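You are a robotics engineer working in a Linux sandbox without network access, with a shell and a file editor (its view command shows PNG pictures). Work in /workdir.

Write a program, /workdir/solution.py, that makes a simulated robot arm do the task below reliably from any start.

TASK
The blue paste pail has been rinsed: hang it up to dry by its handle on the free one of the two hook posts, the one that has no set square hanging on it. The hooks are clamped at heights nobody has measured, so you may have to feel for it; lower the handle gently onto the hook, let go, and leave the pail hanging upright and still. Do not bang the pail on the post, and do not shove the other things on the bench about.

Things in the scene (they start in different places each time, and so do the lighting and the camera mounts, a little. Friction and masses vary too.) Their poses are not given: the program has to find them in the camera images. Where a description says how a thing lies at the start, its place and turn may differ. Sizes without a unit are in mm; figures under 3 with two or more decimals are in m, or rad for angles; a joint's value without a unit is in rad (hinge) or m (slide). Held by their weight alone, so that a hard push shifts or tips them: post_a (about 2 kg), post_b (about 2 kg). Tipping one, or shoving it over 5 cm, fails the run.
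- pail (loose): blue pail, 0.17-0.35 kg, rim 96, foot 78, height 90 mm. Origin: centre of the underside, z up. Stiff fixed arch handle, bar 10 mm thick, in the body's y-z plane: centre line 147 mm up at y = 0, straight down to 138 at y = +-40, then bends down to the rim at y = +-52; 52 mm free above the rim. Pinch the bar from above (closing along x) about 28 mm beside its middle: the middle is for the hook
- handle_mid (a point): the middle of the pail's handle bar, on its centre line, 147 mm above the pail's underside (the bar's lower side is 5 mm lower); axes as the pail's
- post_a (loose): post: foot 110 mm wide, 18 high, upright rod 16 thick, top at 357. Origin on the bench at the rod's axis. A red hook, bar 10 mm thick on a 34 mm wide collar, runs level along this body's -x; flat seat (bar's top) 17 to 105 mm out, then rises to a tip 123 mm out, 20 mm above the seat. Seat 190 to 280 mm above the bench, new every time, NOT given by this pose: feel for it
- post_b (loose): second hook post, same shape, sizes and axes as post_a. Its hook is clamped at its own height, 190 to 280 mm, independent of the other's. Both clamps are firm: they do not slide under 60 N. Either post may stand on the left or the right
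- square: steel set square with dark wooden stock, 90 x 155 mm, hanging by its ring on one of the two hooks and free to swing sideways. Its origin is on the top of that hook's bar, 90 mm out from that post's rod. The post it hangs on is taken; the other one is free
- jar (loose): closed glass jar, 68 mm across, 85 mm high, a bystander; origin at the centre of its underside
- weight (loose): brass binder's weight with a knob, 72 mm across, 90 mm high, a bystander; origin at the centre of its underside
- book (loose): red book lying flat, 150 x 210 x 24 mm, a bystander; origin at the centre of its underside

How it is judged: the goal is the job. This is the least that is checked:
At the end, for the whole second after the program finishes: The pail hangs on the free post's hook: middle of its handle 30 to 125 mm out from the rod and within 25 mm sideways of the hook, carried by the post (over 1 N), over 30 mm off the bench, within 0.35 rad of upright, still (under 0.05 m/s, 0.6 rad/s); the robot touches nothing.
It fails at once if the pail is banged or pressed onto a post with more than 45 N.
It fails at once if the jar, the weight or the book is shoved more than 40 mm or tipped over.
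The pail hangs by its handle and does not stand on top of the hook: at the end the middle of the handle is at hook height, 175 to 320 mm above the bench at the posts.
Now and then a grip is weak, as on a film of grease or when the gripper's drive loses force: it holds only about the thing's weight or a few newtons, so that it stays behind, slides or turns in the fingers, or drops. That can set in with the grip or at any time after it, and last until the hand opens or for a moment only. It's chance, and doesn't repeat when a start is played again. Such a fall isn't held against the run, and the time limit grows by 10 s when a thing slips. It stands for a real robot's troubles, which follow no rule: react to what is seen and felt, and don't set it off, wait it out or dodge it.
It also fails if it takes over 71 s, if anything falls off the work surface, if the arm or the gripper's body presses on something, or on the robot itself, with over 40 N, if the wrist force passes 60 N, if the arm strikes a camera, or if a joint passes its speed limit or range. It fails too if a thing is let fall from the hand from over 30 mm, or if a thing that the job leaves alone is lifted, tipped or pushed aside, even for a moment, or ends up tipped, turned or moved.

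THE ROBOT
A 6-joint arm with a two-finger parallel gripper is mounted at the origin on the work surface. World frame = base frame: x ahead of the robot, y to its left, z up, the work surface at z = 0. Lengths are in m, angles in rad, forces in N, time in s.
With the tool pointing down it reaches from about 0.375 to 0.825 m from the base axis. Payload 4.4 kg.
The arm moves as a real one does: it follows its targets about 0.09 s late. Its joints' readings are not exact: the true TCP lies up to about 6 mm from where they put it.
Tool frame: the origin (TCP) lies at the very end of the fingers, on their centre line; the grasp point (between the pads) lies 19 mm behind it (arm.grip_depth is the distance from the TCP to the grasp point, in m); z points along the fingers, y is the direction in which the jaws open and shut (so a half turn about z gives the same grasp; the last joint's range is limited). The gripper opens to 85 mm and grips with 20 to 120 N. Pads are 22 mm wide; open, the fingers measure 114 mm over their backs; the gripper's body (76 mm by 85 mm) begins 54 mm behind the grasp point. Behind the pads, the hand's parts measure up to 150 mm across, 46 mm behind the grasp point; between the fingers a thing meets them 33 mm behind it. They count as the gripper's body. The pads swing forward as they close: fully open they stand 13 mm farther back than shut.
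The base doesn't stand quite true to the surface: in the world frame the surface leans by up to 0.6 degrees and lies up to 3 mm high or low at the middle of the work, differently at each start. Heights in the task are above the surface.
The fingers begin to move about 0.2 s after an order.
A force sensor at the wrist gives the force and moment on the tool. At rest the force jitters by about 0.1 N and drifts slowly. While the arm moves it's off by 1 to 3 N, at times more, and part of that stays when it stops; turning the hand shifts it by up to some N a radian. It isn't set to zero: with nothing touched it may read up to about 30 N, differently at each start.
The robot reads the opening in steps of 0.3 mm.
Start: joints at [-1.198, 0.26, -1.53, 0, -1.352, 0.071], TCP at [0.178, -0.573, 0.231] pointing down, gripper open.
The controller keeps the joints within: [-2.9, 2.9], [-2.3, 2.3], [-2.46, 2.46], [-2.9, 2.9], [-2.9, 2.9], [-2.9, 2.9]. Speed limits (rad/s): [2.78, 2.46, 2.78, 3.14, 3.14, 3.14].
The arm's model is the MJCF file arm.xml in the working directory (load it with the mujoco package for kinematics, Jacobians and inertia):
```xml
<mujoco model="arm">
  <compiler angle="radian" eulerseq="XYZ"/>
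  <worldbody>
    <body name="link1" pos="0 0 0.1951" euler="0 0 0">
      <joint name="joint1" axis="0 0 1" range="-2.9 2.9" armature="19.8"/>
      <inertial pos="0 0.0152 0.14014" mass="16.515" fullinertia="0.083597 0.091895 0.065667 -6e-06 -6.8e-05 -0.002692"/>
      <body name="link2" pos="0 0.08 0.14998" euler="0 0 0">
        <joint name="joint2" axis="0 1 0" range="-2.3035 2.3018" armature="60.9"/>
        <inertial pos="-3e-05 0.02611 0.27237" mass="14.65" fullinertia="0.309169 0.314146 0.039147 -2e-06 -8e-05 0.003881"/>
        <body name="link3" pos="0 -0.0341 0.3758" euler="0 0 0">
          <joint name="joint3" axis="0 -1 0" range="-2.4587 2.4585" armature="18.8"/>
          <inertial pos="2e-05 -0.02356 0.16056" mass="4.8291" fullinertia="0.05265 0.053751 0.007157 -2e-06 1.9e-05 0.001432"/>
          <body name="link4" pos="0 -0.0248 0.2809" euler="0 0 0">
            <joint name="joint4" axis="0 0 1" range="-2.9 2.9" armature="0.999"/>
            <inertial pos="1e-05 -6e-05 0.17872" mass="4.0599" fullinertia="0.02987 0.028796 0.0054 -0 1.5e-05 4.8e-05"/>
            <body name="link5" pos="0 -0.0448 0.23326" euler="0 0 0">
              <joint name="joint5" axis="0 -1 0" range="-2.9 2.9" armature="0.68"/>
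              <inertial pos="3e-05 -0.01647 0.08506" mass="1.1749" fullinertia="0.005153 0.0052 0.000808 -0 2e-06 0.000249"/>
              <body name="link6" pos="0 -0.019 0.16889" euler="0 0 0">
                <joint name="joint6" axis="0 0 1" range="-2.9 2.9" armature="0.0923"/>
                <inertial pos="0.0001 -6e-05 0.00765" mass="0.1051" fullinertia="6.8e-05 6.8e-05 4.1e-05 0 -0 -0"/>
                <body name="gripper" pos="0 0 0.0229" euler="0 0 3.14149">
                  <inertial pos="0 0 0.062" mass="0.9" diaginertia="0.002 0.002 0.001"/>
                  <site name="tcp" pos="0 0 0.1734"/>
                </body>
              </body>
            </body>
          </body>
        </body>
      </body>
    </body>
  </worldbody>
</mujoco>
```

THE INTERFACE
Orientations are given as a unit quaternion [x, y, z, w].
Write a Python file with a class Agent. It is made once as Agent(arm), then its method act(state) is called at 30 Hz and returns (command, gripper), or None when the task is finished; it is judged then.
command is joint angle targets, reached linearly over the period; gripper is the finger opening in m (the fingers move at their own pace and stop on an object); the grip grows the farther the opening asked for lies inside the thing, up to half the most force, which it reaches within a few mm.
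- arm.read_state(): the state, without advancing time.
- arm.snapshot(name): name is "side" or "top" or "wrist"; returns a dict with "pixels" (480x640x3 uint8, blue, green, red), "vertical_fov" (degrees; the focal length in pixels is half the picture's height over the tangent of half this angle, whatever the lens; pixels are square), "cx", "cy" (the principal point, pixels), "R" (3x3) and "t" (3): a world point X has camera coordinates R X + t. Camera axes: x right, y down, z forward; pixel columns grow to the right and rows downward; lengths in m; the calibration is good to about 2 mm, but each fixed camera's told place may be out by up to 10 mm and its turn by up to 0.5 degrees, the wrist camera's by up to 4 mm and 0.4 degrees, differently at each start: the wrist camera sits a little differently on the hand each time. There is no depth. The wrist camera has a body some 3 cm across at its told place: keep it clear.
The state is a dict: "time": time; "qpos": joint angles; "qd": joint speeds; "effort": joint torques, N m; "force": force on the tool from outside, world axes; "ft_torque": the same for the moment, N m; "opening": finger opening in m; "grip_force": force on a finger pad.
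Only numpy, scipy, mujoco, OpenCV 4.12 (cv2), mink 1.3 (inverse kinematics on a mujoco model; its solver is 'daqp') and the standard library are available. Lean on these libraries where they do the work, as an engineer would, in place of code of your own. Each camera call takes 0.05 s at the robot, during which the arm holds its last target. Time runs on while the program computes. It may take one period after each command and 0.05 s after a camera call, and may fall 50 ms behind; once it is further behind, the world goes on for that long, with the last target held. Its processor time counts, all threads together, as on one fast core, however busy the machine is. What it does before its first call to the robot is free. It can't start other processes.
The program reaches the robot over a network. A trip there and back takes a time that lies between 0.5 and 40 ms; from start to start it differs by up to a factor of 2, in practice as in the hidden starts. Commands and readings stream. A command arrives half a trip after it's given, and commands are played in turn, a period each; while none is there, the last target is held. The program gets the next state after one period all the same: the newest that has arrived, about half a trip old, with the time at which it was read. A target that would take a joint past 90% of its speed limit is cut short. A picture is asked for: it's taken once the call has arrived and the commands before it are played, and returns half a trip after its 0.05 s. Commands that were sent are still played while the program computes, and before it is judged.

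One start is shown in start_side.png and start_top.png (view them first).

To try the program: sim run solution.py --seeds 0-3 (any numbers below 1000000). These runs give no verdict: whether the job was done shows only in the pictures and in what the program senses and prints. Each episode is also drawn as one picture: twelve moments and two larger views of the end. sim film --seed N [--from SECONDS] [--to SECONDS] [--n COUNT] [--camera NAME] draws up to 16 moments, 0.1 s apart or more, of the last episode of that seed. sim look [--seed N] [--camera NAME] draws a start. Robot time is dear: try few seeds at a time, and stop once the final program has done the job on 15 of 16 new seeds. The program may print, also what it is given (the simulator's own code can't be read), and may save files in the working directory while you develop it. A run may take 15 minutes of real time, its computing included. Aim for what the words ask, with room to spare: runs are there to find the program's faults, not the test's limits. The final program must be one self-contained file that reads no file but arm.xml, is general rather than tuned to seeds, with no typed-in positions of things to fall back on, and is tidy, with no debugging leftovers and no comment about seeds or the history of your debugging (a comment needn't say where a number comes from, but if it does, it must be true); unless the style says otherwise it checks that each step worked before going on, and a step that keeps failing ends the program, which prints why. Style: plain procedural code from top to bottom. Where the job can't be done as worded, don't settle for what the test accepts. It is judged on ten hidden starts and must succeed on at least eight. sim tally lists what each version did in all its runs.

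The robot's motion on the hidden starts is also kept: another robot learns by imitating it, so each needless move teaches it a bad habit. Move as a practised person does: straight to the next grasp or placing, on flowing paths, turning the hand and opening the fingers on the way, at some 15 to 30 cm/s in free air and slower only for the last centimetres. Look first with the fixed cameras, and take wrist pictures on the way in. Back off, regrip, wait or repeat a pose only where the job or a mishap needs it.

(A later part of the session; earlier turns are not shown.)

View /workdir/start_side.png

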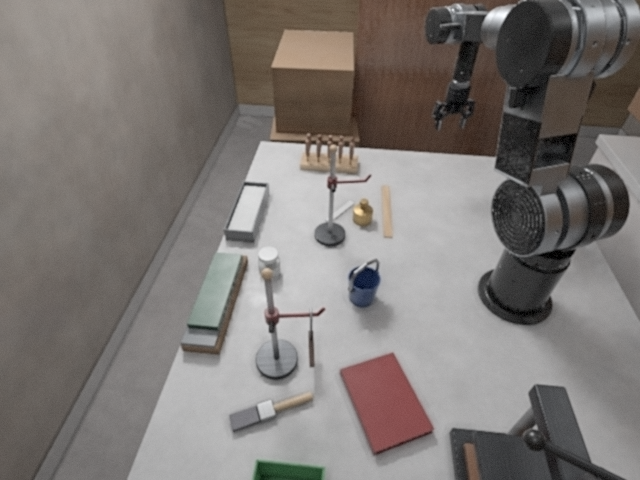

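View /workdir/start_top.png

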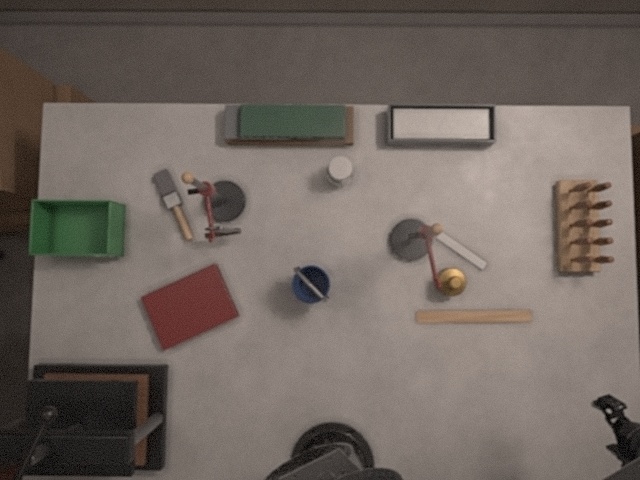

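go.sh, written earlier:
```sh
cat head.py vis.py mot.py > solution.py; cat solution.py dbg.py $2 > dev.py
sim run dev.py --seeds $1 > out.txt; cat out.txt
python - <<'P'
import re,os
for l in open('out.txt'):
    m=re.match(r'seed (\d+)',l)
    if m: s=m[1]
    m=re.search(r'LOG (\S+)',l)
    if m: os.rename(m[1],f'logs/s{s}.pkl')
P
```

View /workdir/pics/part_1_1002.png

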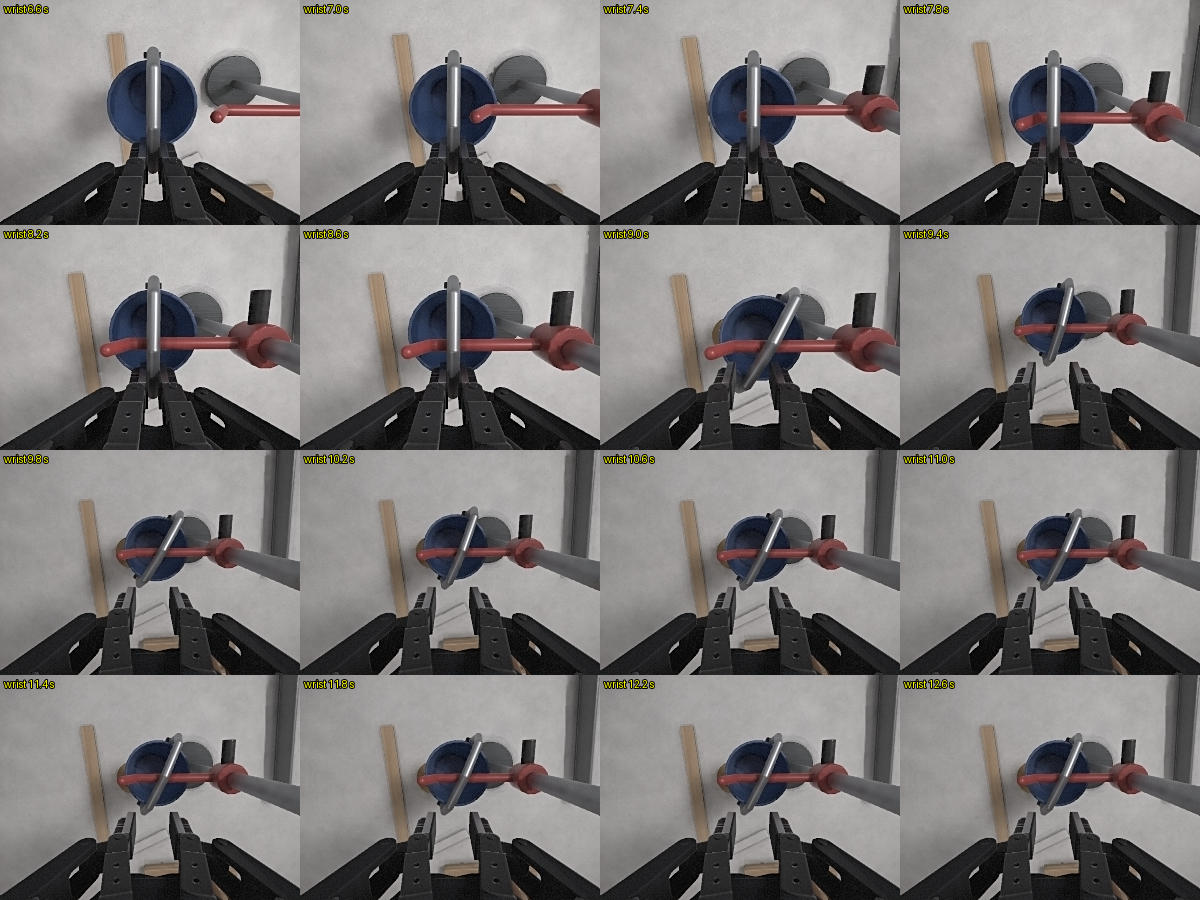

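```bash
cd /workdir; cat > inj4.py <<'E'
_hs=hangs_still
def hangs_still(robot,scene,flip):
    print('WEIGHT rel',(scene.weight-scene.hook[:3])@rot_z(scene.hook[3])*[-1,1,1],'bench',scene.home[2],'out',getattr(scene,'out',None))
    return (yield from _hs(robot,scene,flip))
E
bash go.sh 1002 inj4.py | cut -c1-130 | head -24
```

```text
seed 1002: ran (11.26 s, 0.08 s of it while the program computed)
  peaks (forces smoothed over 0.04 s; joint_speed as a share of its limit): {'wrist_N': 7.68, 'joint_speed': 0.31}
  printed:
      0.00 choose_grip [ 0.5319 -0.0077  0.     -0.2315] [0. 0.] hook [ 0.6387 -0.3427  0.218  -0.0632]
      2.76 fit_outline [ 0.5323  0.002   0.0014 -0.2322  0.      0.    ] 0.65
      3.26 fit_outline [ 0.5315  0.0015  0.0027 -0.2327  0.      0.    ] 0.75
      4.66 fit_about [-0.2 -0.8  2.9] [0.2 0.3 0.3] 0.86
      6.29 fit_about [-0.2 -1.   2.8] [0.3 0.1 0.4] 0.88
      6.29 fit_outline [ 0.6442 -0.3409  0.2207 -0.0749] 0.89
      6.76 fit_about [-0.3 -0.8  2.9] [0.2 0.  0.2] 0.84
      6.76 fit_outline [ 0.6379 -0.3331  0.2336 -0.0767] 0.67
      7.49 fit_about [-0.1 -0.8  2.9] [ 0.3 -0.1  0.3] 0.78
      7.49 fit_outline [ 0.6377 -0.3333  0.2324 -0.0799] 0.87
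      8.49 carry None left 0.009 dz 5.4 [ 1.9 -0.3  9.1]
    WEIGHT rel [ 0.1324 -0.0278 -0.2324] bench 0.0026832839580949843 out None
      9.59 fit_about [ 0.7 -1.1 -0.2] [-0.1  1.2 -1.6] 0.84
      9.69 fit_about [ 0.9 -0.8 -0.5] [ 0.2  0.9 -1.5] 0.85
      9.79 fit_about [ 0.9 -1.2 -0.2] [ 0.1  1.2 -1.5] 0.83
      9.89 fit_about [ 0.9 -0.3 -0.7] [-0.3  0.3 -1.5] 0.84
    The pail hangs on the free hook.
    LOG logs/473204612029.pkl end 9.8917
seed 1002 drawn, picture: /workdir/pics/film_115_1002.png
1 run
```

```bash
cd /workdir && cat head.py mot.py; cat go.sh inj4.py t2.py
```

```bash
cd /workdir && cat vis.py
```

```text
"""Hang the blue pail by its handle on the free hook post.

The fixed cameras find the pail, both hooks and the set square. The wrist camera corrects the
grasp and the way onto the hook while the hand moves, and the seat is felt by the wrist force.
The steps are generators that yield one command per period; `job` at the end is the sequence.
"""
import itertools
from types import SimpleNamespace

import cv2
import mink
import mujoco
import numpy as np
from scipy.ndimage import gaussian_filter1d
from scipy.spatial.transform import Rotation

cv2.setNumThreads(1)

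DT = 1 / 30
UP = np.array([0.0, 0.0, 1.0])

# Sizes of the things (m).
RIM_R, FOOT_R, RIM_Z, HANDLE_Z, BAR_R = 0.048, 0.039, 0.090, 0.147, 0.005
HANDLE = np.array([[0, -0.052, 0.090], [0, -0.040, 0.138], [0, 0, 0.147],
                   [0, 0.040, 0.138], [0, 0.052, 0.090]])
LYING_HEIGHT, LYING_PITCH = (RIM_R + FOOT_R) / 2, np.arctan2(RIM_Z, RIM_R - FOOT_R)
HANDLE_POINTS = 56   # how many of the points of the pail's outline lie on the handle
COLLAR_R, SEAT_END, TIP_OUT, TIP_RISE, POST_TOP = 0.017, 0.105, 0.123, 0.020, 0.357
SQUARE_OUT = 0.090
WEIGHT_R, WEIGHT_TOP = 0.036, 0.090

# The hand's frame has its origin at the TCP, z toward the wrist and x toward the camera.
HAND_TO_TOOL = np.diag([1.0, -1.0, -1.0])
HAND_BOXES = np.array([            # centre and half sizes, fingers half open
    [0.000, 0, 0.022, 0.014, 0.038, 0.022],    # fingers
    [0.000, 0, 0.074, 0.020, 0.068, 0.028],    # finger linkage
    [0.000, 0, 0.125, 0.038, 0.043, 0.052],    # body
    [0.065, 0, 0.145, 0.030, 0.020, 0.022],    # camera
    [0.000, 0, 0.290, 0.050, 0.050, 0.115]])   # wrist
FOREARM_ROOM = 0.12                # from the forearm's axis, for the wrist's housing
JOINT_SPEEDS = np.array([2.78, 2.46, 2.78, 3.14, 3.14, 3.14])

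# How the job is done (m, m/s, N).
PINCH = np.array([0, -0.028, 0.1407])   # where the pads take the bar, in the pail's frame
PINCH_DEPTH = 0.016                     # from the finger ends to the bar's centre line
OPEN, LOOSE, SHUT = 0.042, 0.030, 0.0   # finger openings: to take, to let go, to hold
FIRM = 15                               # pad force of a sound grip
THREAD_LIFT = 0.031                     # bar over seat: equal room at the hook's tip and the rim
HANG_OUT = 0.090                        # from the rod to where the handle is hung
OVERRUN = 0.007                         # how far to feel below where a support is expected
PAST_TIP = 0.045                        # way left to go once the handle is over the seat
MARGIN = 0.025                          # room that paths try to keep
LOOKOUT_Z = POST_TOP + 0.025
FREE_SPEED, FEEL_SPEED, TURN_SPEED, ACCELERATION = 0.28, 0.012, 1.5, 0.6
ATTEMPTS = 5


class Failure(Exception):
    """A step that cannot be made to work."""


# ---------------------------------------------------------------- planning

def obstacle_balls(scene):
    """Posts, hooks, square and weight as rows of (x, y, z, radius)."""
    balls = []
    for hook in (scene.hook, scene.taken):
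        out = np.append(np.linspace(0.02, SEAT_END, 7), [0.114, TIP_OUT])
        rise = np.interp(out, [SEAT_END, TIP_OUT], [0, TIP_RISE]) - BAR_R
        balls += [[*point, BAR_R] for point in hook_points(hook, out, 0, rise)]
        balls += [[*hook[:2], z, 0.012] for z in np.linspace(0.03, POST_TOP - 0.01, 11)]
        balls += [[*hook[:3], 0.022]]
        balls += [[*(hook[:2] + 0.042 * rot_z(a)[:2, 0]), 0.006, 0.015] for a in range(6)]
    beside, below = np.meshgrid(np.linspace(-0.06, 0.06, 5), [0.09, 0.125, 0.16])
    beside, below = np.append(beside, [0, 0, -0.02, 0.02]), np.append(below, [0.005, 0.03, 0.055, 0.055])
    balls += [[*point, 0.012] for point in hook_points(scene.taken, SQUARE_OUT, beside, -below)]
    if scene.weight is not None:
        balls += [[*scene.weight[:2], 0.035, WEIGHT_R + 0.006],
                  [*scene.weight[:2], WEIGHT_TOP - 0.016, 0.016]]
    return np.array(balls)


def all_axes(poses):
    tilt = Rotation.from_rotvec(np.column_stack([poses[:, 4:], np.zeros(len(poses))]))
    return (Rotation.from_euler("z", poses[:, 3:4]) * tilt).as_matrix()


def clearance(hands, balls, held=None):
    """Room between the obstacles and the hand, with the pail if one is held, at each pose."""
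    local = ((balls[None, :, :3] - hands[:, None, :3]) @ all_axes(hands)).astype(np.float32)
    gap = np.full(local.shape[:2], np.inf, np.float32)
    for box in HAND_BOXES.astype(np.float32):
        beyond = np.maximum(np.abs(local - box[:3]) - box[3:], 0)
        gap = np.minimum(gap, np.sqrt(np.einsum("pbk,pbk->pb", beyond, beyond)))
    if held is not None:
        x, y, z = np.moveaxis((local - held[:3]) @ axes_of(held), 2, 0)
        radius = np.interp(z, [0, RIM_Z], [FOOT_R, RIM_R])
        body = np.hypot(np.maximum(np.hypot(x, y) - radius, 0), z - np.clip(z, 0, RIM_Z))
        arch = np.sqrt(x ** 2 + np.maximum(np.abs(y) - 0.052, 0) ** 2
                       + (z - np.clip(z, RIM_Z - 0.01, HANDLE_Z)) ** 2) - BAR_R
        gap = np.minimum(gap, np.minimum(body, arch))
    return (gap - balls[:, 3]).min(axis=1)


def crowding(room):
    """Zero for poses that keep the margin, one for poses that touch."""
    return np.mean(np.maximum(1 - room / MARGIN, 0) ** 3)


def rounded(corners, cuts, count):
    """Evenly spaced points along a polygon with rounded corners. Each cut says how far before
    and after its corner the curve may reach, as far as the sides allow."""
    points = [corners[:1]]
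    t = np.linspace(0, 1, 16)[:, None]
    lengths = np.linalg.norm(np.diff(corners, axis=0), axis=1)
    limits = lengths * np.array([0.9] + [0.5] * (len(lengths) - 2) + [0.9])[:len(lengths)]
    for k, cut in enumerate(cuts, 1):
        before = corners[k] + unit(corners[k - 1] - corners[k]) * min(cut[0], limits[k - 1])
        after = corners[k] + unit(corners[k + 1] - corners[k]) * min(cut[1], limits[k])
        points.append((1 - t) ** 2 * before + 2 * t * (1 - t) * corners[k] + t ** 2 * after)
    points = np.vstack(points + [corners[-1:]])
    run = path_run(points)
    return np.column_stack([np.interp(np.linspace(0, run[-1], count), run, c) for c in points.T])


def path_run(path):
    return np.append(0, np.cumsum(np.linalg.norm(np.diff(path[:, :3], axis=0), axis=1)))


def hand_path(start, goal, corners, cuts, count, steady=(0.0, 0.0)):
    """Hand poses through rounded corners. The hand turns on the way, but not within the
    `steady` distances of the start and the goal."""
    points = rounded(np.array([start[:3], *corners, goal[:3]]), cuts, count)
    run = path_run(points)
    first = min(steady[0], 0.4 * run[-1])
    last = max(run[-1] - steady[1], first + 0.3 * run[-1])
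    share = np.clip((run - first) / (last - first + 1e-9), 0, 1)[:, None]
    return np.hstack([points, start[3:] + share ** 2 * (3 - 2 * share) * (goal[3:] - start[3:])])


def best_path(start, goal, options, cuts, steady, balls, held=None):
    """The shortest roomy path among the options, each a list of corners."""
    best = (np.inf, None)
    paths = [hand_path(start, goal, corners, cuts, 48, steady) for corners in options]
    for length, k in sorted((path_run(path)[-1], k) for k, path in enumerate(paths)):
        if length >= best[0]:
            break
        path = paths[k]
        inside_reach = max(0.36 - np.hypot(path[:, 0], path[:, 1]).min(), 0)
        cost = length * (1 + 30 * crowding(clearance(path, balls, held))) + 5 * inside_reach
        best = min(best, (cost, k))
    return hand_path(start, goal, options[best[1]], cuts, 240, steady)


def solve_joints(robot, hand, joints, rounds):
    """Joint angles for a hand pose, starting from `joints`, and the error that is left."""
    robot.model.update(joints)
    rotation = mink.SO3.from_matrix(axes_of(hand) @ HAND_TO_TOOL)
    robot.task.set_target(mink.SE3.from_rotation_and_translation(rotation, hand[:3]))
    for _ in range(rounds):
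        step = mink.solve_ik(robot.model, [robot.task], 1.0, "daqp", 1e-6, limits=robot.limits)
        robot.model.integrate_inplace(step, 1.0)
    return robot.model.q.copy(), np.linalg.norm(robot.task.compute_error(robot.model))


def unwound(hand):
    """The same hand pose with its yaw counted as the last joint has to turn for it."""
    bearing = np.arctan2(hand[1], hand[0])
    return np.concatenate([hand[:3], [bearing + wrap(hand[3] - bearing)], hand[4:]])


def reachable(robot, hand):
    bearing = np.arctan2(hand[1], hand[0])
    seed = np.array([bearing, 0.3, -1.7, 0, -1.15, np.clip(bearing - hand[3], -2.7, 2.7)])
    joints, error = solve_joints(robot, hand, seed, 7)
    return error < 0.002 and np.all(np.abs(joints) < robot.range - 0.08)


def joints_after(robot, path, joints, balls):
    """The joint angles at the end of a path, or None if the arm cannot follow it smoothly and
    with its forearm clear of the obstacles."""
    for hand in path:
        before = joints
        joints, error = solve_joints(robot, hand, joints, 3)
        forearm = np.linspace(robot.model.data.body("link4").xpos, robot.model.data.body("link5").xpos, 5)
        if (error > 0.003 or np.any(np.abs(joints) > robot.range - 0.03)
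                or np.abs(joints - before).max() > 0.35
                or np.linalg.norm(forearm[:, None] - balls[:, :3], axis=2).min() < FOREARM_ROOM):
            return None
    return joints


def turned(pail, angle):
    return compose(pail, np.array([0, 0, 0, angle, 0, 0]))


def backed_off(hand, distance):
    return shifted(hand, distance * axes_of(hand)[:, 2])


def pinch(lean_along, lean_across):
    """The hand's pose in the pail's frame, leaning along the bar and across it."""
    bar = unit(HANDLE[2] - HANDLE[1])
    axes = rot_vec(lean_across * bar) @ rot_vec([lean_along, 0, 0]) @ rot_z(np.pi / 2)
    return pose_from(PINCH - PINCH_DEPTH * axes[:, 2], axes)


def hanging(hook, flip, out, lift):
    """The pail upright with its handle's middle `out` from the rod and `lift` over the seat."""
    origin = hook_points(hook, out, 0.0, lift + BAR_R - HANDLE_Z)
    return np.concatenate([origin, [hook[3] + flip, 0, 0]])


def choose_grip(robot, scene):
    """The side to pinch on and the lean of the hand that need the least turning and leave
    room both at the pail and at the hook. Returns the pail's pose as named for that side,
    the hand's pose in the pail's frame, and which way round the pail goes on the hook."""
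    balls, ranked = obstacle_balls(scene), []
    for side, along, across in itertools.product((0, np.pi), (0, 0.22), (0, -0.2, 0.2, -0.4, 0.4)):
        named, grip = turned(scene.pail, side), pinch(along, across)
        take = unwound(compose(named, grip))
        way_in = np.array([backed_off(take, d) for d in (0, 0.02, 0.04)])
        cost = 5 * crowding(clearance(way_in, balls)) + 0.3 * np.hypot(along, across)
        for flip in (0, np.pi):
            hands = np.array([unwound(compose(hanging(scene.hook, flip, out, THREAD_LIFT), grip))
                              for out in (0.2, HANG_OUT)])
            turning = abs(take[3] - robot.hand[3]) + 2 * abs(hands[0, 3] - take[3])
            total = cost + 0.02 * turning + crowding(3 * clearance(hands, balls))
            ranked.append((total, named, grip, flip, [take, *hands]))
    for _, named, grip, flip, hands in sorted(ranked, key=lambda entry: entry[0]):
        if all(reachable(robot, hand) for hand in hands):
            return named, grip, flip
    raise Failure("no grip on the handle is within reach")


def righting_path(start, goal, draw, count):
    """Up, over and down again; `draw` first takes the pail out from under a hook."""
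    low = start[:3] + 0.04 * UP
    clear = low + 0.01 * UP + draw * toward_base(start[:3])
    corners = [low, clear, [*clear[:2], 0.26], [*goal[:2], 0.26]]
    return hand_path(start, goal, corners, [(0.02, 0.04)] + [(0.07, 0.07)] * 3, count, (0.1 + draw, 0.09))


def slanting_grips(robot, scene, balls):
    """Reachable grips on a fallen pail, best first: the pail's pose as named for the grip, the
    hand's pose in the pail's frame and in the world, and the joint angles."""
    rim = [RIM_R * rot_z(a)[:, 0] + RIM_Z * UP for a in np.linspace(0, 2 * np.pi, 16)]
    own = np.column_stack([[*rim, *HANDLE[3:]], np.full(len(rim) + 2, BAR_R)])
    signs = np.array(list(itertools.product((-1, 1), repeat=3)))
    corners = np.vstack([box[:3] + signs * box[3:] for box in HAND_BOXES])
    ranked, grips = [], []
    for side, along, across in itertools.product((0, np.pi), np.linspace(-0.75, 1.0, 8),
                                                 np.linspace(-2.0, 2.0, 21)):
        named, grip = turned(scene.pail, side), pinch(along, across)
        take = unwound(compose(named, grip))
        if lean_of(take) < 0.9 and to_world(take, corners)[:, 2].min() > 0.002:
            room = clearance(np.array([backed_off(take, d) for d in (0, 0.03, 0.06)]), balls)
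            if room.min() > 0.005 and clearance(grip[None], own)[0] > -BAR_R / 2:
                cost = 5 * crowding(room) + lean_of(take) ** 2 + 0.6 * lean_of(grip) ** 2
                ranked.append((cost, named, grip, take))
    for _, named, grip, take in sorted(ranked, key=lambda entry: entry[0]):
        if joints_after(robot, np.linspace(robot.hand, take, 24), robot.joints, balls) is None:
            continue
        path = plan_reach(robot, scene, take)[::4]
        joints = joints_after(robot, path, robot.joints, balls)
        if joints is not None and clearance(path, balls).min() > 0.005:
            grips.append((named, grip, take, joints))
        if len(grips) == 8:
            break
    return grips


def choose_righting(robot, scene):
    """How to take a fallen pail and stand it up in its first place or, where no grip allows
    that, lay it there with its mouth to one side. Returns the pail's pose as named for the
    grip, the grip, the hand's pose for setting it down, and how far to draw it out first."""
    balls = obstacle_balls(scene)
    grips = slanting_grips(robot, scene, balls)
    for stand, draw, (named, grip, take, joints) in itertools.product((True, False), (0, 0.16), grips):
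        if stand:
            places = [turned(scene.home, yaw) for yaw in np.arange(16) * np.pi / 8]
        else:
            centre = scene.home[:3] + LYING_HEIGHT * UP
            places = [lying_pose(centre, np.arctan2(centre[1], centre[0]) + heading, LYING_PITCH,
                                 lying_angles(named)[2]) for heading in (-1.6, -1.2, 1.2, 1.6)]
        puts = [unwound(compose(place, grip)) for place in places]
        paths = [righting_path(take, put, draw, 60) for put in puts]
        rooms = [clearance(path[5:], balls, invert(grip)) for path in paths]
        costs = [30 * crowding(room) + np.linalg.norm((put - take)[3:]) for room, put in zip(rooms, puts)]
        for k in np.argsort(costs):
            roomy = rooms[k].min() > 0.005 and lean_of(puts[k]) < 1.45
            if roomy and joints_after(robot, paths[k], joints, balls) is not None:
                return named, grip, puts[k], draw
< truncated lines 294-459 >
...everything with the fixed cameras, and note where the wrist camera sits."""
    top, side = (make_view(robot.arm.snapshot(name)) for name in ("top", "side"))
    wrist = robot.arm.snapshot("wrist")
    robot.camera_axes = wrist["R"] @ axes_of(robot.hand)
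    robot.camera_place = (-wrist["R"].T @ wrist["t"] - robot.hand[:3]) @ axes_of(robot.hand)
    blob = blue_spot(in_reach(top, top["blue"], RIM_Z), 0.012, 9)
    if blob is None:
        raise Failure("the pail is not to be seen")
    pail, _ = fit_standing(top, blob)
    align_side_view(side, pail)
    hooks = find_hooks(top, side)
    evidence = [square_evidence([top, side], hook) for hook in hooks]
    if max(evidence) < 1.5 * min(evidence) + 0.1:
        raise Failure("cannot tell which hook holds the square")
    return SimpleNamespace(pail=pail, home=pail, hook=hooks[np.argmin(evidence)],
                           taken=hooks[np.argmax(evidence)], weight=find_weight(top))


def take_handle(robot, scene, pail, grip):
    """Reach for the handle, looking at it on the way, and pinch it. True if it is held."""
    course = new_course(plan_reach(robot, scene, unwound(compose(pail, grip))),
                        [(0.015, 0.08), (0.06, 0.15), (0.16, FREE_SPEED)])
    robot.fingers, looks, views = OPEN, [0.12, 0.045], []
    while not course.done:
        if looks and course.left <= looks[0]:
            looks.pop(0)
            views.append(wrist_view(robot))
            if lean_of(pail) < 0.5:
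                fit, match = fit_outline(views, "blue", pail_outline, pail,
                                         [0.015, 0.015, 0.005, 0.2, 0, 0], (30, 16, 8, 4))
            else:
                fit, match = fit_lying(views, pail, np.linspace(-0.36, 0.36, 13))
            if match > 0.5:
                pail = scene.pail = fit
                course.aim = compose(pail, grip)
            elif not looks:
                yield from stop_here(robot)
                return False
        if course.left < 0.003:
            robot.fingers = SHUT
        yield from advance(robot, course)
        if robot.fingers == OPEN and np.linalg.norm(force_change(robot)) > 10:
            yield from stop_here(robot)
            return False
    return (yield from close_fingers(robot))


def measure_slip(view, grip):
    """How the pail has moved about the pinched point, its pose in the hand, and the match."""
    pivot = backed_off(view["hand"], PINCH_DEPTH)
    slip, pail, match = fit_about(view, compose(view["hand"], invert(grip)), pivot,
                                  [0.002, 0.005, 0.008, 0.05, 0.1, 0.2])
    return slip, compose(invert(view["hand"]), pail), match


def seat_aim(scene, grip, flip, held, upright):
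    """The hand's pose that brings the handle's middle onto the seat. A pail that has turned in
    the fingers is either turned `upright` again or left as it hangs."""
    pail = hanging(scene.hook, flip, HANG_OUT, -OVERRUN)
    hand = compose(pail, invert(held) if upright else grip)
    return shifted(hand, to_world(pail, HANDLE[2]) - to_world(compose(hand, held), HANDLE[2]))


def carry_to_hook(robot, scene, grip, flip):
    """Lift the pail, thread its handle over the hook's tip and lower it until the hook bears.
    Returns what went wrong, or None, and the course that was followed."""
    course = new_course(plan_carry(robot, scene, grip, flip),
                        [(OVERRUN + 0.003, FEEL_SPEED), (0.018, 0.03), (0.04, 0.07), (0.14, 0.12),
                         (0.22, FREE_SPEED)])
    hook_looks, views, held, pace = [0.13, 0.09, 0.036], [], invert(grip), 1.0
    grip_look, squeeze = course.length - 0.04, robot.state["grip_force"]
    while not course.done:
        gone = course.length - course.left
        # A jump in the pad force betrays a slip: look once it has run its course.
        if gone > 0.005 and abs(robot.state["grip_force"] - squeeze) > 4 and grip_look < 0:
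            grip_look = course.lefts[min(int(course.index) + 6, len(course.lefts) - 1)]
        squeeze = robot.state["grip_force"]
        hook_due = bool(hook_looks) and course.left <= hook_looks[0]
        if hook_due or course.left <= grip_look:
            grip_look = -1
            view = wrist_view(robot)
            slip, seen, match = measure_slip(view, grip)
            # Just off the bench a fresh grip costs little; later a small slip is allowed for.
            sound = (abs(slip[5]) < 0.1 and squeeze > FIRM) if gone < 0.06 else abs(slip[5]) < 0.4
            if match > 0.45 and sound and slip[2] > -0.008:
                held = seen
            elif course.left > PAST_TIP:
                yield from brake(robot, course)
                return "the pail slipped in the fingers", course
            else:
                pace = 0.4
            if hook_due:
                hook_looks.pop(0)
                views.append(view)
                hook, match = fit_outline(views[-2:], "red", hook_outline, scene.hook,
                                          [0.01, 0.01, 0.002 if len(views) == 1 else 0.005, 0.1],
                                          (40, 20, 10, 4) if hook_looks else (16, 8, 3))
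                if match > 0.35:
                    scene.hook = hook
                elif len(views) == 2:
                    yield from brake(robot, course)
                    return "the hook is not where it was seen", course
            course.aim = seat_aim(scene, grip, flip, held, upright=course.left <= PAST_TIP)
        if not holding(robot):
            yield from brake(robot, course)
            return "the pail slid out of the fingers", course
        yield from advance(robot, course, pace)
        push = force_change(robot)
        if course.left < 0.03 and push[2] > (1.2 if course.left < 2 * OVERRUN else 3):
            yield from stop_here(robot, 0.0003)
            return None, course
        if gone > 0.06 and holding(robot) and np.linalg.norm(push) > (5 if course.left < 0.11 else 10):
            yield from stop_here(robot)
            return "the pail touched something on the way", course
    # A weak grip gives way without much force: the hook bears if the pail has stayed behind.
    view = wrist_view(robot)
    _, seen, match = measure_slip(view, grip)
    middle = to_world(compose(view["hand"], seen), HANDLE[2])
    resting = match > 0.45 and middle[2] > scene.hook[2] + BAR_R - OVERRUN / 2
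    return None if resting else "the hook's seat was not felt", course


def set_down(robot, path, speed):
    """Follow a path that ends on the bench, until the bench bears the pail."""
    course = new_course(path, [(0.024, 0.015), (0.04, 0.08), (0.1, speed)])
    while not course.done and holding(robot):
        yield from advance(robot, course)
        if course.left < 0.045 and course.index > 10 and force_change(robot)[2] > 3:
            yield from stop_here(robot, 0.001)
            return


def put_back(robot, trail):
    """Retrace the way to where the pail stood."""
    path = np.array([robot.hand, *trail[::-1]])
    run = path_run(path)
    path = np.column_stack([np.interp(np.linspace(0, run[-1], 150), run, c) for c in path.T])
    yield from set_down(robot, gaussian_filter1d(path, 1.0, axis=0, mode="nearest"), FREE_SPEED)


def let_go(robot):
    """Open the fingers and draw them back, clear of the handle."""
    yield from open_fingers(robot)
    yield from move(robot, backed_off(robot.hand, 0.06), 0.2)


def swing_is_small(track):
    """From the rim's places about 0.1 s apart: over half a swing, or else over a whole one."""
    return any(len(track) >= count and np.ptp(track[-count:], axis=0).max() < travel
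               for count, travel in ((4, 0.0013), (7, 0.0028)))


def hangs_still(robot, scene, flip):
    """Whether the pail is on the hook. If it is, return once it has stopped swinging."""
    pail = hanging(scene.hook, flip, HANG_OUT, 0)
    pivot, track, misses = shifted(pail, HANDLE[2]), [], 0
    while misses < 6:
        change, seen, match = fit_about(wrist_view(robot), pail, pivot,
                                        [0.01, 0.006, 0.005, 0.2, 0.2, 0.2])
        if match > 0.4 and np.all(np.abs(change[:3]) < [0.035, 0.025, 0.015]):
            misses = 0
            track.append([*to_world(seen, RIM_Z * UP)[:2], RIM_R * change[3]])
        else:
            misses += 1
        if misses == 0 and swing_is_small(track):
            if lean_of(seen) > 0.3:
                raise Failure("the pail hangs on the hook, but askew")
            return True
        if len(track) > 400:
            raise Failure("the pail hangs on the hook, but keeps swinging")
        yield from tick(robot)
    return False


def find_again(robot, scene):
    """Find the pail after a mishap, from straight above if it is not in plain view."""
    for least_match in (0.65, 0.55, 0.45):
        for _ in range(12):
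            yield from tick(robot)
        view = wrist_view(robot)
        blob = blue_spot(view["blue"], 0.04, 35)
        if blob is not None and lean_of(robot.hand) < 0.5:
            scene.pail, match = locate_pail(view, blob)
            if match > least_match:
                return
        for name in ("side", "top"):
            if blob is None:
                view = make_view(robot.arm.snapshot(name))
                blob = blue_spot(in_reach(view, view["blue"], RIM_R), 0.03, 9)
        if blob is None:
            break
        spot = back_project(view, blob, RIM_R)
        bearing = np.arctan2(spot[1], spot[0])
        yaw = bearing + np.copysign(np.pi / 2, robot.hand[3] - bearing)
        place = -toward_base(spot) * np.clip(np.hypot(*spot[:2]), 0.38, 0.7) - 0.05 * rot_z(yaw)[:, 0]
        lookout = np.array([*place[:2], LOOKOUT_Z, yaw, 0, 0])
        if np.linalg.norm(lookout[:3] - robot.hand[:3]) > 0.02:
            yield from move(robot, lookout, FREE_SPEED, [[*robot.hand[:2], LOOKOUT_Z]])
    raise Failure("the pail cannot be found again")


def stand_up(robot, scene):
    """Take a fallen pail by its handle and bring it back to where it first stood."""
    pail, grip, put, draw = choose_righting(robot, scene)
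    if (yield from take_handle(robot, scene, pail, grip)):
        path = righting_path(robot.hand, shifted(put, -OVERRUN * UP), draw, 240)
        yield from set_down(robot, path, 0.2)
    yield from let_go(robot)


def job(robot):
    robot.joints = robot.state["qpos"].copy()
    robot.hand = measured_hand(robot)
    robot.forces = [robot.state["force"]] * 18
    scene = survey(robot)
    for attempt in range(ATTEMPTS):
        if attempt > 0:
            yield from find_again(robot, scene)
        if lean_of(scene.pail) > 0.5:
            trouble = "the pail lies on its side"
            print("Trouble:", trouble)
            yield from stand_up(robot, scene)
            continue
        pail, grip, flip = choose_grip(robot, scene)
        taken = yield from take_handle(robot, scene, pail, grip)
        if attempt == 0:
            # The wrist camera has shown by how much the fixed cameras are out.
            error = np.append(scene.pail[:3] - scene.home[:3], 0)
            scene.hook, scene.taken, scene.home = scene.hook + error, scene.taken + error, scene.pail
        trouble, on_hook = "the handle was missed", False
        if taken:
            trouble, course = yield from carry_to_hook(robot, scene, grip, flip)
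            on_hook = trouble is None or (not holding(robot) and course.left < 2 * PAST_TIP)
            if trouble and holding(robot):
                yield from put_back(robot, course.trail)
        yield from let_go(robot)
        if on_hook and (yield from hangs_still(robot, scene, flip)):
            print("The pail hangs on the free hook.")
            return
        trouble = trouble or "the pail did not stay on the hook"
        print("Trouble:", trouble)
    raise Failure(f"{ATTEMPTS} attempts failed; in the last, {trouble}")


class Agent:
    def __init__(self, arm):
        model = mujoco.MjModel.from_xml_path("arm.xml")
        self.robot = SimpleNamespace(
            arm=arm, model=mink.Configuration(model), limits=[mink.ConfigurationLimit(model)],
            task=mink.FrameTask("tcp", "site", position_cost=1.0, orientation_cost=0.3, lm_damping=0.1),
            range=model.jnt_range[:, 1], hand=np.zeros(6), fingers=0.085, joints=None, state=None,
            forces=[], haste=0.0)
        self.steps = None

    def act(self, state):
        try:
            if self.steps is None:
                self.robot.state = state
                self.steps = job(self.robot)
                return next(self.steps)
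            return self.steps.send(state)
        except StopIteration:
            return None
        except Failure as failure:
            print("Stopped:", failure)
            return None
cat head.py vis.py mot.py > solution.py; cat solution.py dbg.py $2 > dev.py
sim run dev.py --seeds $1 > out.txt; cat out.txt
python - <<'P'
import re,os
for l in open('out.txt'):
    m=re.match(r'seed (\d+)',l)
    if m: s=m[1]
    m=re.search(r'LOG (\S+)',l)
    if m: os.rename(m[1],f'logs/s{s}.pkl')
P
_hs=hangs_still
def hangs_still(robot,scene,flip):
    print('WEIGHT rel',(scene.weight-scene.hook[:3])@rot_z(scene.hook[3])*[-1,1,1],'bench',scene.home[2],'out',getattr(scene,'out',None))
    return (yield from _hs(robot,scene,flip))
from u import *
import time,sys
exec(open('head.py').read()+open('vis.py').read()+open('mot.py').read())
np.set_printoptions(precision=3,suppress=True,linewidth=200)
ims=[]
for i in range(24,54):
    d=load(i); r=Agent(SimpleNamespace(snapshot=lambda n:d[n])).robot; r.state=d['state']; r.joints=r.state['qpos'].copy(); r.hand=measured_hand(r)
    sc=survey(r); t0=time.process_time(); pail,grip,flip=choose_grip(r,sc); t1=time.process_time()
    take=unwound(compose(pail,grip)); p1=plan_reach(r,sc,take); t2=time.process_time(); r.hand=take
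    p2=plan_carry(r,sc,grip,flip); t3=time.process_time(); B=obstacle_balls(sc)
    h1,_=timed(p1,[(0.02, 0.08), (0.06, 0.14), (0.2, FREE_SPEED)]);h2,l2=timed(p2,[(0.01, 0.04), (0.04, 0.08), (0.12, 0.11), (0.22, FREE_SPEED)])
    q=r.joints;Q=[];E=0
    for h in np.vstack([h1,h2]): q,e=solve_joints(r,h,q,2);Q.append(q);E=max(E,e)
    Q=np.array(Q)
    print(i,np.array([t1-t0,t2-t1,t3-t2]),grip[3:],'yaw %.2f %.2f'%(take[3],p2[-1,3]),'clear %.3f %.3f %.3f'%(clearance(p1,B).min(),clearance(h2[l2>.115],B,invert(grip)).min(),clearance(p2[-1:],B)[0]),'T %.1f %.1f'%(len(h1)*DT,len(h2)*DT),'err %.4f'%E,np.abs(Q).max(0)[[2,5]],np.abs(np.diff(Q,axis=0)).max()*30)
    im=np.full((330,400,3),255,np.uint8);f=lambda p:(int(170-p[1]*380),int(330-p[0]*380))
    for b in B: cv2.circle(im,f(b),int(b[3]*380),(0,0,200),1)
    for h in h1: cv2.circle(im,f(h),1,(0,150,0),-1)
    for h in h2: cv2.circle(im,f(h),1,(200,0,0),-1)
    for h in h2: cv2.circle(im,(int(170-h[1]*380),int(370-h[2]*380)),1,(200,150,0),-1)
    cv2.circle(im,f(pail),18,(255,0,0),1);cv2.putText(im,str(i),(5,20),0,.6,(0,0,0));ims.append(im)
cv2.imwrite('pics/a.png',grid(ims,5))
```

```text

# ---------------------------------------------------------------- geometry

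def unit(v):
    return v / (np.linalg.norm(v, axis=-1, keepdims=True) + 1e-12)


def wrap(angle):
    return (angle + np.pi) % (2 * np.pi) - np.pi


def rot_z(angle):
    c, s = np.cos(angle), np.sin(angle)
    return np.array([[c, -s, 0], [s, c, 0], [0, 0, 1.0]])


def rot_vec(vector):
    return cv2.Rodrigues(np.asarray(vector, float))[0]


def axes_of(pose):
    """A pose is (x, y, z, yaw, tilt about its x, tilt about its y); its z axis points up."""
    return rot_z(pose[3]) @ rot_vec([pose[4], pose[5], 0])


def to_world(pose, local):
    return np.asarray(local) @ axes_of(pose).T + pose[:3]


def pose_from(position, axes, near_yaw=0.0):
    swing = np.cross(UP, axes[:, 2])
    swing = unit(swing) * np.arctan2(np.linalg.norm(swing), axes[2, 2])
    twist = rot_vec(-swing) @ axes
    yaw = near_yaw + wrap(np.arctan2(twist[1, 0], twist[0, 0]) - near_yaw)
    return np.concatenate([position, [yaw], (swing @ rot_z(yaw))[:2]])


def compose(outer, inner):
    return pose_from(to_world(outer, inner[:3]), axes_of(outer) @ axes_of(inner), outer[3] + inner[3])


def invert(pose):
    axes = axes_of(pose)
    return pose_from(-pose[:3] @ axes, axes.T, -pose[3])


def lean_of(pose):
    return np.hypot(pose[4], pose[5])


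def shifted(pose, offset):
    return pose + np.append(offset, np.zeros(3))


def hook_points(hook, out, side=0.0, up=0.0):
    """A hook is (x, y of its rod, height of its seat, yaw); `up` counts from the seat."""
    local = np.stack(np.broadcast_arrays(-np.asarray(out, float), side, up), axis=-1)
    return local @ rot_z(hook[3]).T + hook[:3]


# ---------------------------------------------------------------- pictures

def make_view(shot):
    """A snapshot with its white-balanced colour measures."""
    R, t = np.array(shot["R"], float), np.array(shot["t"], float)
    pixels = shot["pixels"]
    sparse = pixels[::8, ::8].reshape(-1, 3).astype(np.float32)
    light = sparse.sum(axis=1)
    bench = np.median(sparse[light >= np.percentile(light, 60)], axis=0)
    image = cv2.GaussianBlur(pixels.astype(np.float32), (3, 3), 0.7)
    image = cv2.transform(image, np.diag(1 / bench))
    b, g, r = cv2.split(image)
    total = b + g + r
    scale = 1 / (total + 0.2)
    return {"R": R, "eye": -R.T @ t, "centre": np.array([shot["cx"], shot["cy"]]),
            "f": pixels.shape[0] / 2 / np.tan(np.radians(shot["vertical_fov"]) / 2),
            "image": image, "grey": total / 3,
            "blue": (b - np.maximum(r, (r + g) / 2)) * scale,
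            "red": (r - g - np.maximum(g - b, 0)) * scale,
            "yellow": (np.minimum(r, g) - b - np.abs(r - g) / 2) * scale}


def project(view, points):
    cam = (points - view["eye"]) @ view["R"].T
    return cam[..., :2] / np.maximum(cam[..., 2:], 1e-3) * view["f"] + view["centre"]


def in_picture(view, pixels):
    return np.all((pixels > 6) & (pixels < np.array(view["grey"].shape[::-1]) - 6), axis=-1)


def back_project(view, pixel, height):
    ray = np.append((np.asarray(pixel) - view["centre"]) / view["f"], 1) @ view["R"]
    return view["eye"] + ray * (height - view["eye"][2]) / ray[2]


def sample(image, pixels, outside=0.0):
    grid = pixels.reshape(-1, pixels.shape[-2], 2).astype(np.float32)
    values = cv2.remap(image, grid, None, cv2.INTER_LINEAR, borderValue=outside)
    return values.reshape(pixels.shape[:-1] + image.shape[2:])


def bar_outline(eye, start, end, radius, count):
    """Points on the two visible edges of a round bar, and the outward direction at each."""
    axis = start + np.linspace(0.08, 0.92, count)[:, None] * (end - start)
    across = unit(np.cross(end - start, axis - eye))
    outward = np.vstack([across, -across])
    return np.vstack([axis, axis]) + radius * outward, outward


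def pail_outline(pail, eye):
    """Edges where blue ends: rim, foot, walls, and the handle where it crosses the pail."""
    axes = axes_of(pail)
    eye = (eye - pail[:3]) @ axes
    angle = np.linspace(0, 2 * np.pi, 48, endpoint=False)
    ring = np.column_stack([np.cos(angle), np.sin(angle), 0 * angle])
    wall_r = FOOT_R + (RIM_R - FOOT_R) * eye[2] / RIM_Z
    facing = ring @ eye > wall_r
    grazing = np.arccos(np.clip(wall_r / (np.hypot(*eye[:2]) + 1e-9), -1, 1))
    points = [ring * RIM_R + UP * RIM_Z, ring * FOOT_R]
    outward = [ring, ring]
    overhead = eye[2] - RIM_Z > 1.5 * np.hypot(*eye[:2])    # walls seen edge-on lose their colour
    shown = [overhead | (facing != (eye[2] > RIM_Z)), ~overhead & (facing != (eye[2] < 0))]
    share = np.linspace(0.1, 0.9, 12)[:, None]
    for sign in (-1, 1):
        normal = rot_z(np.arctan2(eye[1], eye[0]) + sign * grazing)[:, 0]
        points.append(normal * (FOOT_R + (RIM_R - FOOT_R) * share) + UP * RIM_Z * share)
        outward.append(np.tile(normal, (len(share), 1)))
        shown.append(np.full(len(share), not overhead and 0.2 < grazing < 2.9))
    for start, end in zip(HANDLE[:-1], HANDLE[1:]):
        edge, away = bar_outline(eye, start, end, BAR_R, HANDLE_POINTS // 8)
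        points.append(edge)
        outward.append(-away)
        shown.append(hides_pail(eye, edge + 0.003 * away))
    return (np.vstack(points) @ axes.T + pail[:3], np.vstack(outward) @ axes.T,
            np.concatenate(shown))


def hides_pail(eye, points):
    """Whether the pail's body lies behind each point, all in the pail's frame."""
    height = np.linspace(0, RIM_Z, 10)
    ray = points - eye
    reach = (height - eye[2]) / (ray[:, 2:] + 1e-9)
    radius = np.hypot(eye[0] + reach * ray[:, :1], eye[1] + reach * ray[:, 1:2])
    return ((radius < FOOT_R + (RIM_R - FOOT_R) * height / RIM_Z) & (reach > 1)).any(axis=1)


def hook_outline(hook, eye):
    """Edges where red ends: along the bar, round its tip and at the collar's flanks."""
    root, bend, tip = hook_points(hook, [0.024, SEAT_END, TIP_OUT], 0,
                                  np.array([0, 0, TIP_RISE]) - BAR_R)
    seat = bar_outline(eye, root, bend, BAR_R, 14)
    rise = bar_outline(eye, bend + 0.2 * (tip - bend), tip, BAR_R, 5)
    sight = unit(tip - eye)
    ahead = unit(tip - bend - sight * ((tip - bend) @ sight))
    cap = unit(ahead + np.linspace(-0.8, 0.8, 5)[:, None] * np.cross(sight, ahead))
    middle = hook[:3] - BAR_R * UP
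    collar = bar_outline(eye, middle - 0.008 * UP, middle + 0.008 * UP, COLLAR_R, 3)
    points = np.vstack([seat[0], rise[0], tip + BAR_R * cap, collar[0]])
    return points, np.vstack([seat[1], rise[1], cap, collar[1]]), np.ones(len(points), bool)


def find_edges(view, colour, outline, reach):
    """Look across each outline point, up to `reach` pixels, for where the colour ends."""
    points, outward, shown = outline
    pixel = project(view, points)
    normal = unit(project(view, points + 0.001 * outward) - pixel)
    steps = np.arange(-reach - 2, reach + 3)
    profile = sample(view[colour], pixel[:, None] + steps[:, None] * normal[:, None], np.nan)
    # Capped, so that the fall found is the outermost one and not one between two shades.
    profile = np.clip(profile, 0, 0.5 * np.percentile(np.nan_to_num(profile).max(axis=1) * shown, 85))
    fall = np.nan_to_num(profile[:, :-4] + profile[:, 1:-3] - profile[:, 3:-1] - profile[:, 4:]) / 2
    best = np.argmax(fall * (1 - 0.4 * (steps[2:-2] / reach) ** 2), axis=1)
    each = np.arange(len(best))
    strength = fall[each, best]
    found = shown & (strength > max(0.008, 0.3 * np.percentile(strength * shown, 90)))
    # The whole contrast between inside and outside is sharper than the colour alone.
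    pixel = pixel + steps[best + 2, None] * normal
    strip = sample(view["image"], pixel[:, None] + np.arange(-3, 5)[:, None] * normal[:, None])
    level = np.einsum("nsc,nc->ns", strip, strip[:, 2] - strip[:, 6])
    fall = level[:, :-2] - level[:, 2:]
    best = np.argmax(fall[:, 1:-1], axis=1) + 1
    before, peak, after = (fall[each, best + k] for k in (-1, 0, 1))
    fine = np.clip((after - before) / 2 / np.maximum(2 * peak - before - after, 1e-9), -1, 1)
    return pixel + (best - 2 + fine)[:, None] * normal, normal, found


def fit_outline(views, colour, outline, guess, spread, reaches):
    """Fit a pose to the edges in the views. `spread` is how far each number may stray from
    the guess (0 holds it). Returns the pose and the share of the outline that was matched."""
    guess, spread = np.array(guess, float), np.array(spread, float)
    pose, free = guess.copy(), np.flatnonzero(spread)
    for reach in reaches:
        slopes, gaps, expected = [], [], 0
        for view in views:
            shape = outline(pose, view["eye"])
            edge, normal, found = find_edges(view, colour, shape, reach)
            pixel = project(view, shape[0])
            found &= in_picture(view, pixel)
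            moved = [project(view, outline(pose + 1e-4 * step, view["eye"])[0])
                     for step in np.eye(len(pose))[free]]
            slopes.append(((np.array(moved) - pixel) * normal).sum(axis=2).T[found] / 1e-4)
            gaps.append(((edge - pixel) * normal).sum(axis=1)[found])
            expected += np.sum(shape[2] & in_picture(view, pixel))
        slope, gap = np.vstack(slopes), np.concatenate(gaps)
        prior = np.diag(spread[free] ** -2)
        step = np.zeros(len(free))
        for tolerance in np.geomspace(reach, max(0.8, reach / 6), 6):
            weighted = slope.T / (1 + ((gap - slope @ step) / tolerance) ** 2) ** 2 / 4
            step = np.linalg.solve(weighted @ slope + prior,
                                   weighted @ gap + prior @ (guess - pose)[free])
        pose[free] += step
    return pose, np.sum(np.abs(gap - slope @ step) < 2) / max(expected, 20)


def strongest_blob(measure, threshold, gap):
    """Centroid of the strongest patch above the threshold, bridging `gap` pixels, or None."""
    smooth = cv2.GaussianBlur(measure, (0, 0), 2.5)
    mask = cv2.morphologyEx(np.uint8(smooth > threshold), cv2.MORPH_CLOSE, np.ones((gap, gap), np.uint8))
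    count, labels, stats, centroids = cv2.connectedComponentsWithStats(mask)
    if count < 2:
        return None
    best = np.argmax(np.bincount(labels[mask > 0], np.maximum(smooth[mask > 0], 0) ** 3))
    return centroids[best] if stats[best, cv2.CC_STAT_AREA] >= 100 else None


def in_reach(view, measure, height):
    """The measure, blanked wherever the picture shows places that the arm cannot work at."""
    angle = np.linspace(-1.0, 1.0, 20)
    arc = np.column_stack([np.cos(angle), np.sin(angle), 0 * angle])
    border = project(view, np.vstack([0.25 * arc, 0.9 * arc[::-1]]) + height * UP)
    return measure * cv2.fillPoly(np.zeros_like(measure), [border.astype(np.int32)], 1.0)


def blue_spot(blue, least, gap):
    """The pixel at the middle of the bluest thing, which the handle may cut in two."""
    return strongest_blob(blue, max(least, 0.35 * cv2.blur(blue, (9, 9)).max()), gap)


def search_reaches(view, point, sizes):
    """Sizes in metres at a point, as pixels."""
    per_metre = view["f"] / np.linalg.norm(point - view["eye"])
    return [max(3, round(size * per_metre)) for size in sizes]


def handle_evidence(views, pail):
    """How well the handle's edges show, against whatever lies behind them."""
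    corners, evidence = to_world(pail, HANDLE), []
    for view in views:
        bars = [bar_outline(view["eye"], a, b, BAR_R, 8) for a, b in zip(corners, corners[1:])]
        points, outward = (np.vstack(part) for part in zip(*bars))
        pixel = project(view, points)
        normal = unit(project(view, points + 0.001 * outward) - pixel)
        grey = sample(view["grey"], pixel[:, None] + np.arange(-3, 4)[:, None] * normal[:, None])
        contrast = np.abs(grey[:, 2:] - grey[:, :-2]) * [0.6, 0.9, 1, 0.9, 0.6]
        evidence.append(np.minimum(contrast.max(axis=1), 0.2).mean())
    return np.mean(evidence)


def fit_standing(view, blob):
    """The pail standing upright at a blue patch, and how well that matches."""
    pail = np.append(back_project(view, blob, 0.075)[:2], np.zeros(4))
    reaches = search_reaches(view, pail[:3], (0.015, 0.008, 0.003))
    yaws = np.linspace(-np.pi / 2, np.pi / 2, 36, endpoint=False)
    along = np.linspace(-0.035, 0.035, 15)
    bar = np.column_stack([0 * along, along, np.interp(along, HANDLE[:, 1], HANDLE[:, 2])])
    for _ in range(3):
        poses = [np.array([*pail[:3], yaw, 0, 0]) for yaw in yaws]
        bars = project(view, np.array([to_world(pose, bar) for pose in poses]))
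        edges = np.array([handle_evidence([view], pose) for pose in poses])
        pail = poses[np.argmax(edges - 0.5 * sample(view["blue"], bars).mean(axis=1))]
        pail, match = fit_outline([view], "blue", pail_outline, pail, [0.02, 0.02, 0, 0.2, 0, 0], reaches)
    return pail, match


def fit_about(view, pail, pivot, spread):
    """Fit the pail as shifted and turned about a pivot pose. Returns that change, the pail's
    pose after it, and the match."""
    offset = compose(invert(pivot), pail)

    def changed(change):
        return compose(compose(pivot, change), offset)

    change, match = fit_outline([view], "blue", lambda change, eye: pail_outline(changed(change), eye),
                                np.zeros(6), spread, (28, 14, 6, 3))
    return change, changed(change), match


def lying_pose(centre, heading, pitch, roll):
    """A pail on its side, by the centre of its body, where its mouth points and its roll."""
    axes = rot_z(heading) @ rot_vec([0, pitch, 0]) @ rot_z(roll)
    return pose_from(centre - axes[:, 2] * RIM_Z / 2, axes)


def lying_angles(pail):
    """The heading, pitch and roll of a pail on its side."""
    axes = axes_of(pail)
    return np.arctan2(axes[1, 2], axes[0, 2]), np.arccos(axes[2, 2]), np.arctan2(axes[2, 1], -axes[2, 0])


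def fit_lying(views, pail, rolls):
    """Refine a pail that lies on its side: the body by its outline, then the roll by the
    handle, trying `rolls` about the present one. Returns the pose and the match."""
    def outline(p, eye):
        points, outward, shown = pail_outline(lying_pose(p[:3], p[3], p[4], roll), eye)
        return points[:-HANDLE_POINTS], outward[:-HANDLE_POINTS], shown[:-HANDLE_POINTS]

    heading, pitch, roll = lying_angles(pail)
    centre = to_world(pail, UP * RIM_Z / 2)
    p, match = fit_outline(views, "blue", outline, [*centre, heading, pitch], [0.02, 0.02, 0.008, 0.3, 0.1],
                           search_reaches(views[-1], centre, (0.018, 0.01, 0.005, 0.003)))
    poses = [lying_pose(p[:3], p[3] + veer, p[4], roll + turn)
             for turn in rolls for veer in (-0.03, 0, 0.03)]
    return max(poses, key=lambda pose: handle_evidence(views, pose)), match


def locate_pail(view, blob):
    """The pail at a blue patch, standing or lying, and how well that matches."""
    standing, standing_match = fit_standing(view, blob)
    if standing_match > 0.65:
        return standing, standing_match
    flat, propped = (LYING_HEIGHT, LYING_PITCH), (0.06, 1.85)    # propped: its foot up on the book
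    bodies = [fit_lying([view], lying_pose(back_project(view, blob, height), heading, pitch, 0), [0])
              for height, pitch in (flat, propped)
              for heading in np.linspace(0, 2 * np.pi, 16, endpoint=False)]
    bodies.sort(key=lambda body: -body[1])
    fits = [fit_lying([view], body, np.linspace(-1.3, 1.3, 27)) for body, _ in bodies[:6]]
    lying, match = max(fits, key=lambda fit: fit[1] + 4 * handle_evidence([view], fit[0]))
    return (lying, match) if match > standing_match else (standing, standing_match)


def align_side_view(side, pail):
    """Shift the side camera so that it agrees with the top camera on the pail's place."""
    seen, match = fit_outline([side], "blue", pail_outline, pail,
                              [0.02, 0.02, 0, 0, 0, 0], (12, 8, 4, 3))
    if match > 0.3:
        side["eye"] = side["eye"] + pail[:3] - seen[:3]


def find_hooks(top, side):
    """Both hooks: thin red bars with a collar from above, their heights from the side."""
    for view in (top, side):
        view["thin"] = cv2.morphologyEx(np.maximum(view["red"], 0), cv2.MORPH_TOPHAT,
                                        np.ones((21, 21), np.uint8))
    out = np.concatenate([np.linspace(0.02, 0.12, 14), [0.012, 0, 0, -0.012, 0.008, 0.008]])
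    beside = np.concatenate([np.zeros(14), [0, 0.012, -0.012, 0, 0.01, -0.01]])
    rise = np.interp(out, [SEAT_END, TIP_OUT], [0, TIP_RISE]) - BAR_R
    shape = np.column_stack([-out, beside, rise])
    above = cv2.GaussianBlur(top["thin"], (0, 0), 1.0)
    above = np.sqrt(np.maximum(above, 0))
    abeam = np.sqrt(np.maximum(cv2.GaussianBlur(side["thin"], (0, 0), 1.5), 0))
    near = in_reach(top, cv2.blur(top["thin"], (9, 9)), 0.235)
    rows, columns = np.nonzero(near[::2, ::2] > 0.3 * near.max())
    rods = np.array([back_project(top, (2 * c, 2 * r), 0.235) for r, c in zip(rows, columns)])
    yaws = np.linspace(-1.2, 1.2, 41)
    shapes = np.array([shape @ rot_z(yaw).T for yaw in yaws])
    scores = np.array([sample(above, project(top, rods[:, None] + s)).mean(axis=1) for s in shapes])
    hooks = []
    for _ in range(2):
        turn, place = np.unravel_index(np.argmax(scores), scores.shape)
        scores[:, np.linalg.norm(rods - rods[place], axis=1) < 0.14] = 0
        pixel = project(top, rods[place])
        line = np.array([back_project(top, pixel, z) for z in np.arange(0.175, 0.3, 0.002)])
        rod = line[np.argmax(sample(abeam, project(side, line[:, None] + shapes[turn])).mean(axis=1))]
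        hook, match = fit_outline([top, side], "red", hook_outline, np.append(rod, yaws[turn]),
                                  [0.01, 0.01, 0.01, 0.1], (4, 3, 3))
        if match < 0.35:
            raise Failure("the two hooks are not to be seen")
        hooks.append(hook)
    return hooks


def square_evidence(views, hook):
    """How strongly a dark streak shows in the plane where the square would hang."""
    beside, below = np.meshgrid(np.linspace(-0.05, 0.05, 11), np.linspace(0.04, 0.17, 14))
    evidence = 0.0
    for view in views:
        grey = np.array([sample(view["grey"], project(view, hook_points(hook, out, beside, -below)))
                         for out in SQUARE_OUT + 0.003 * np.arange(-8, 9)])
        streak = 1 - grey[5:-5] / (np.minimum(grey[:-10], grey[10:]) + 1e-3)
        evidence += np.sort(streak.reshape(len(streak), -1), axis=1)[:, -40:].mean(axis=1).max()
    return evidence


def find_weight(top):
    """The brass weight's place on the bench, or None."""
    yellow = cv2.erode(cv2.blur(top["yellow"], (3, 3)), np.ones((9, 9), np.uint8))
    yellow = in_reach(top, yellow, 0.05)
    yellow = cv2.dilate(yellow, np.ones((9, 9), np.uint8))
    blob = strongest_blob(yellow, max(0.02, 0.6 * yellow.max()), 9)
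    return None if blob is None else back_project(top, blob, 0.05) * [1, 1, 0]
```

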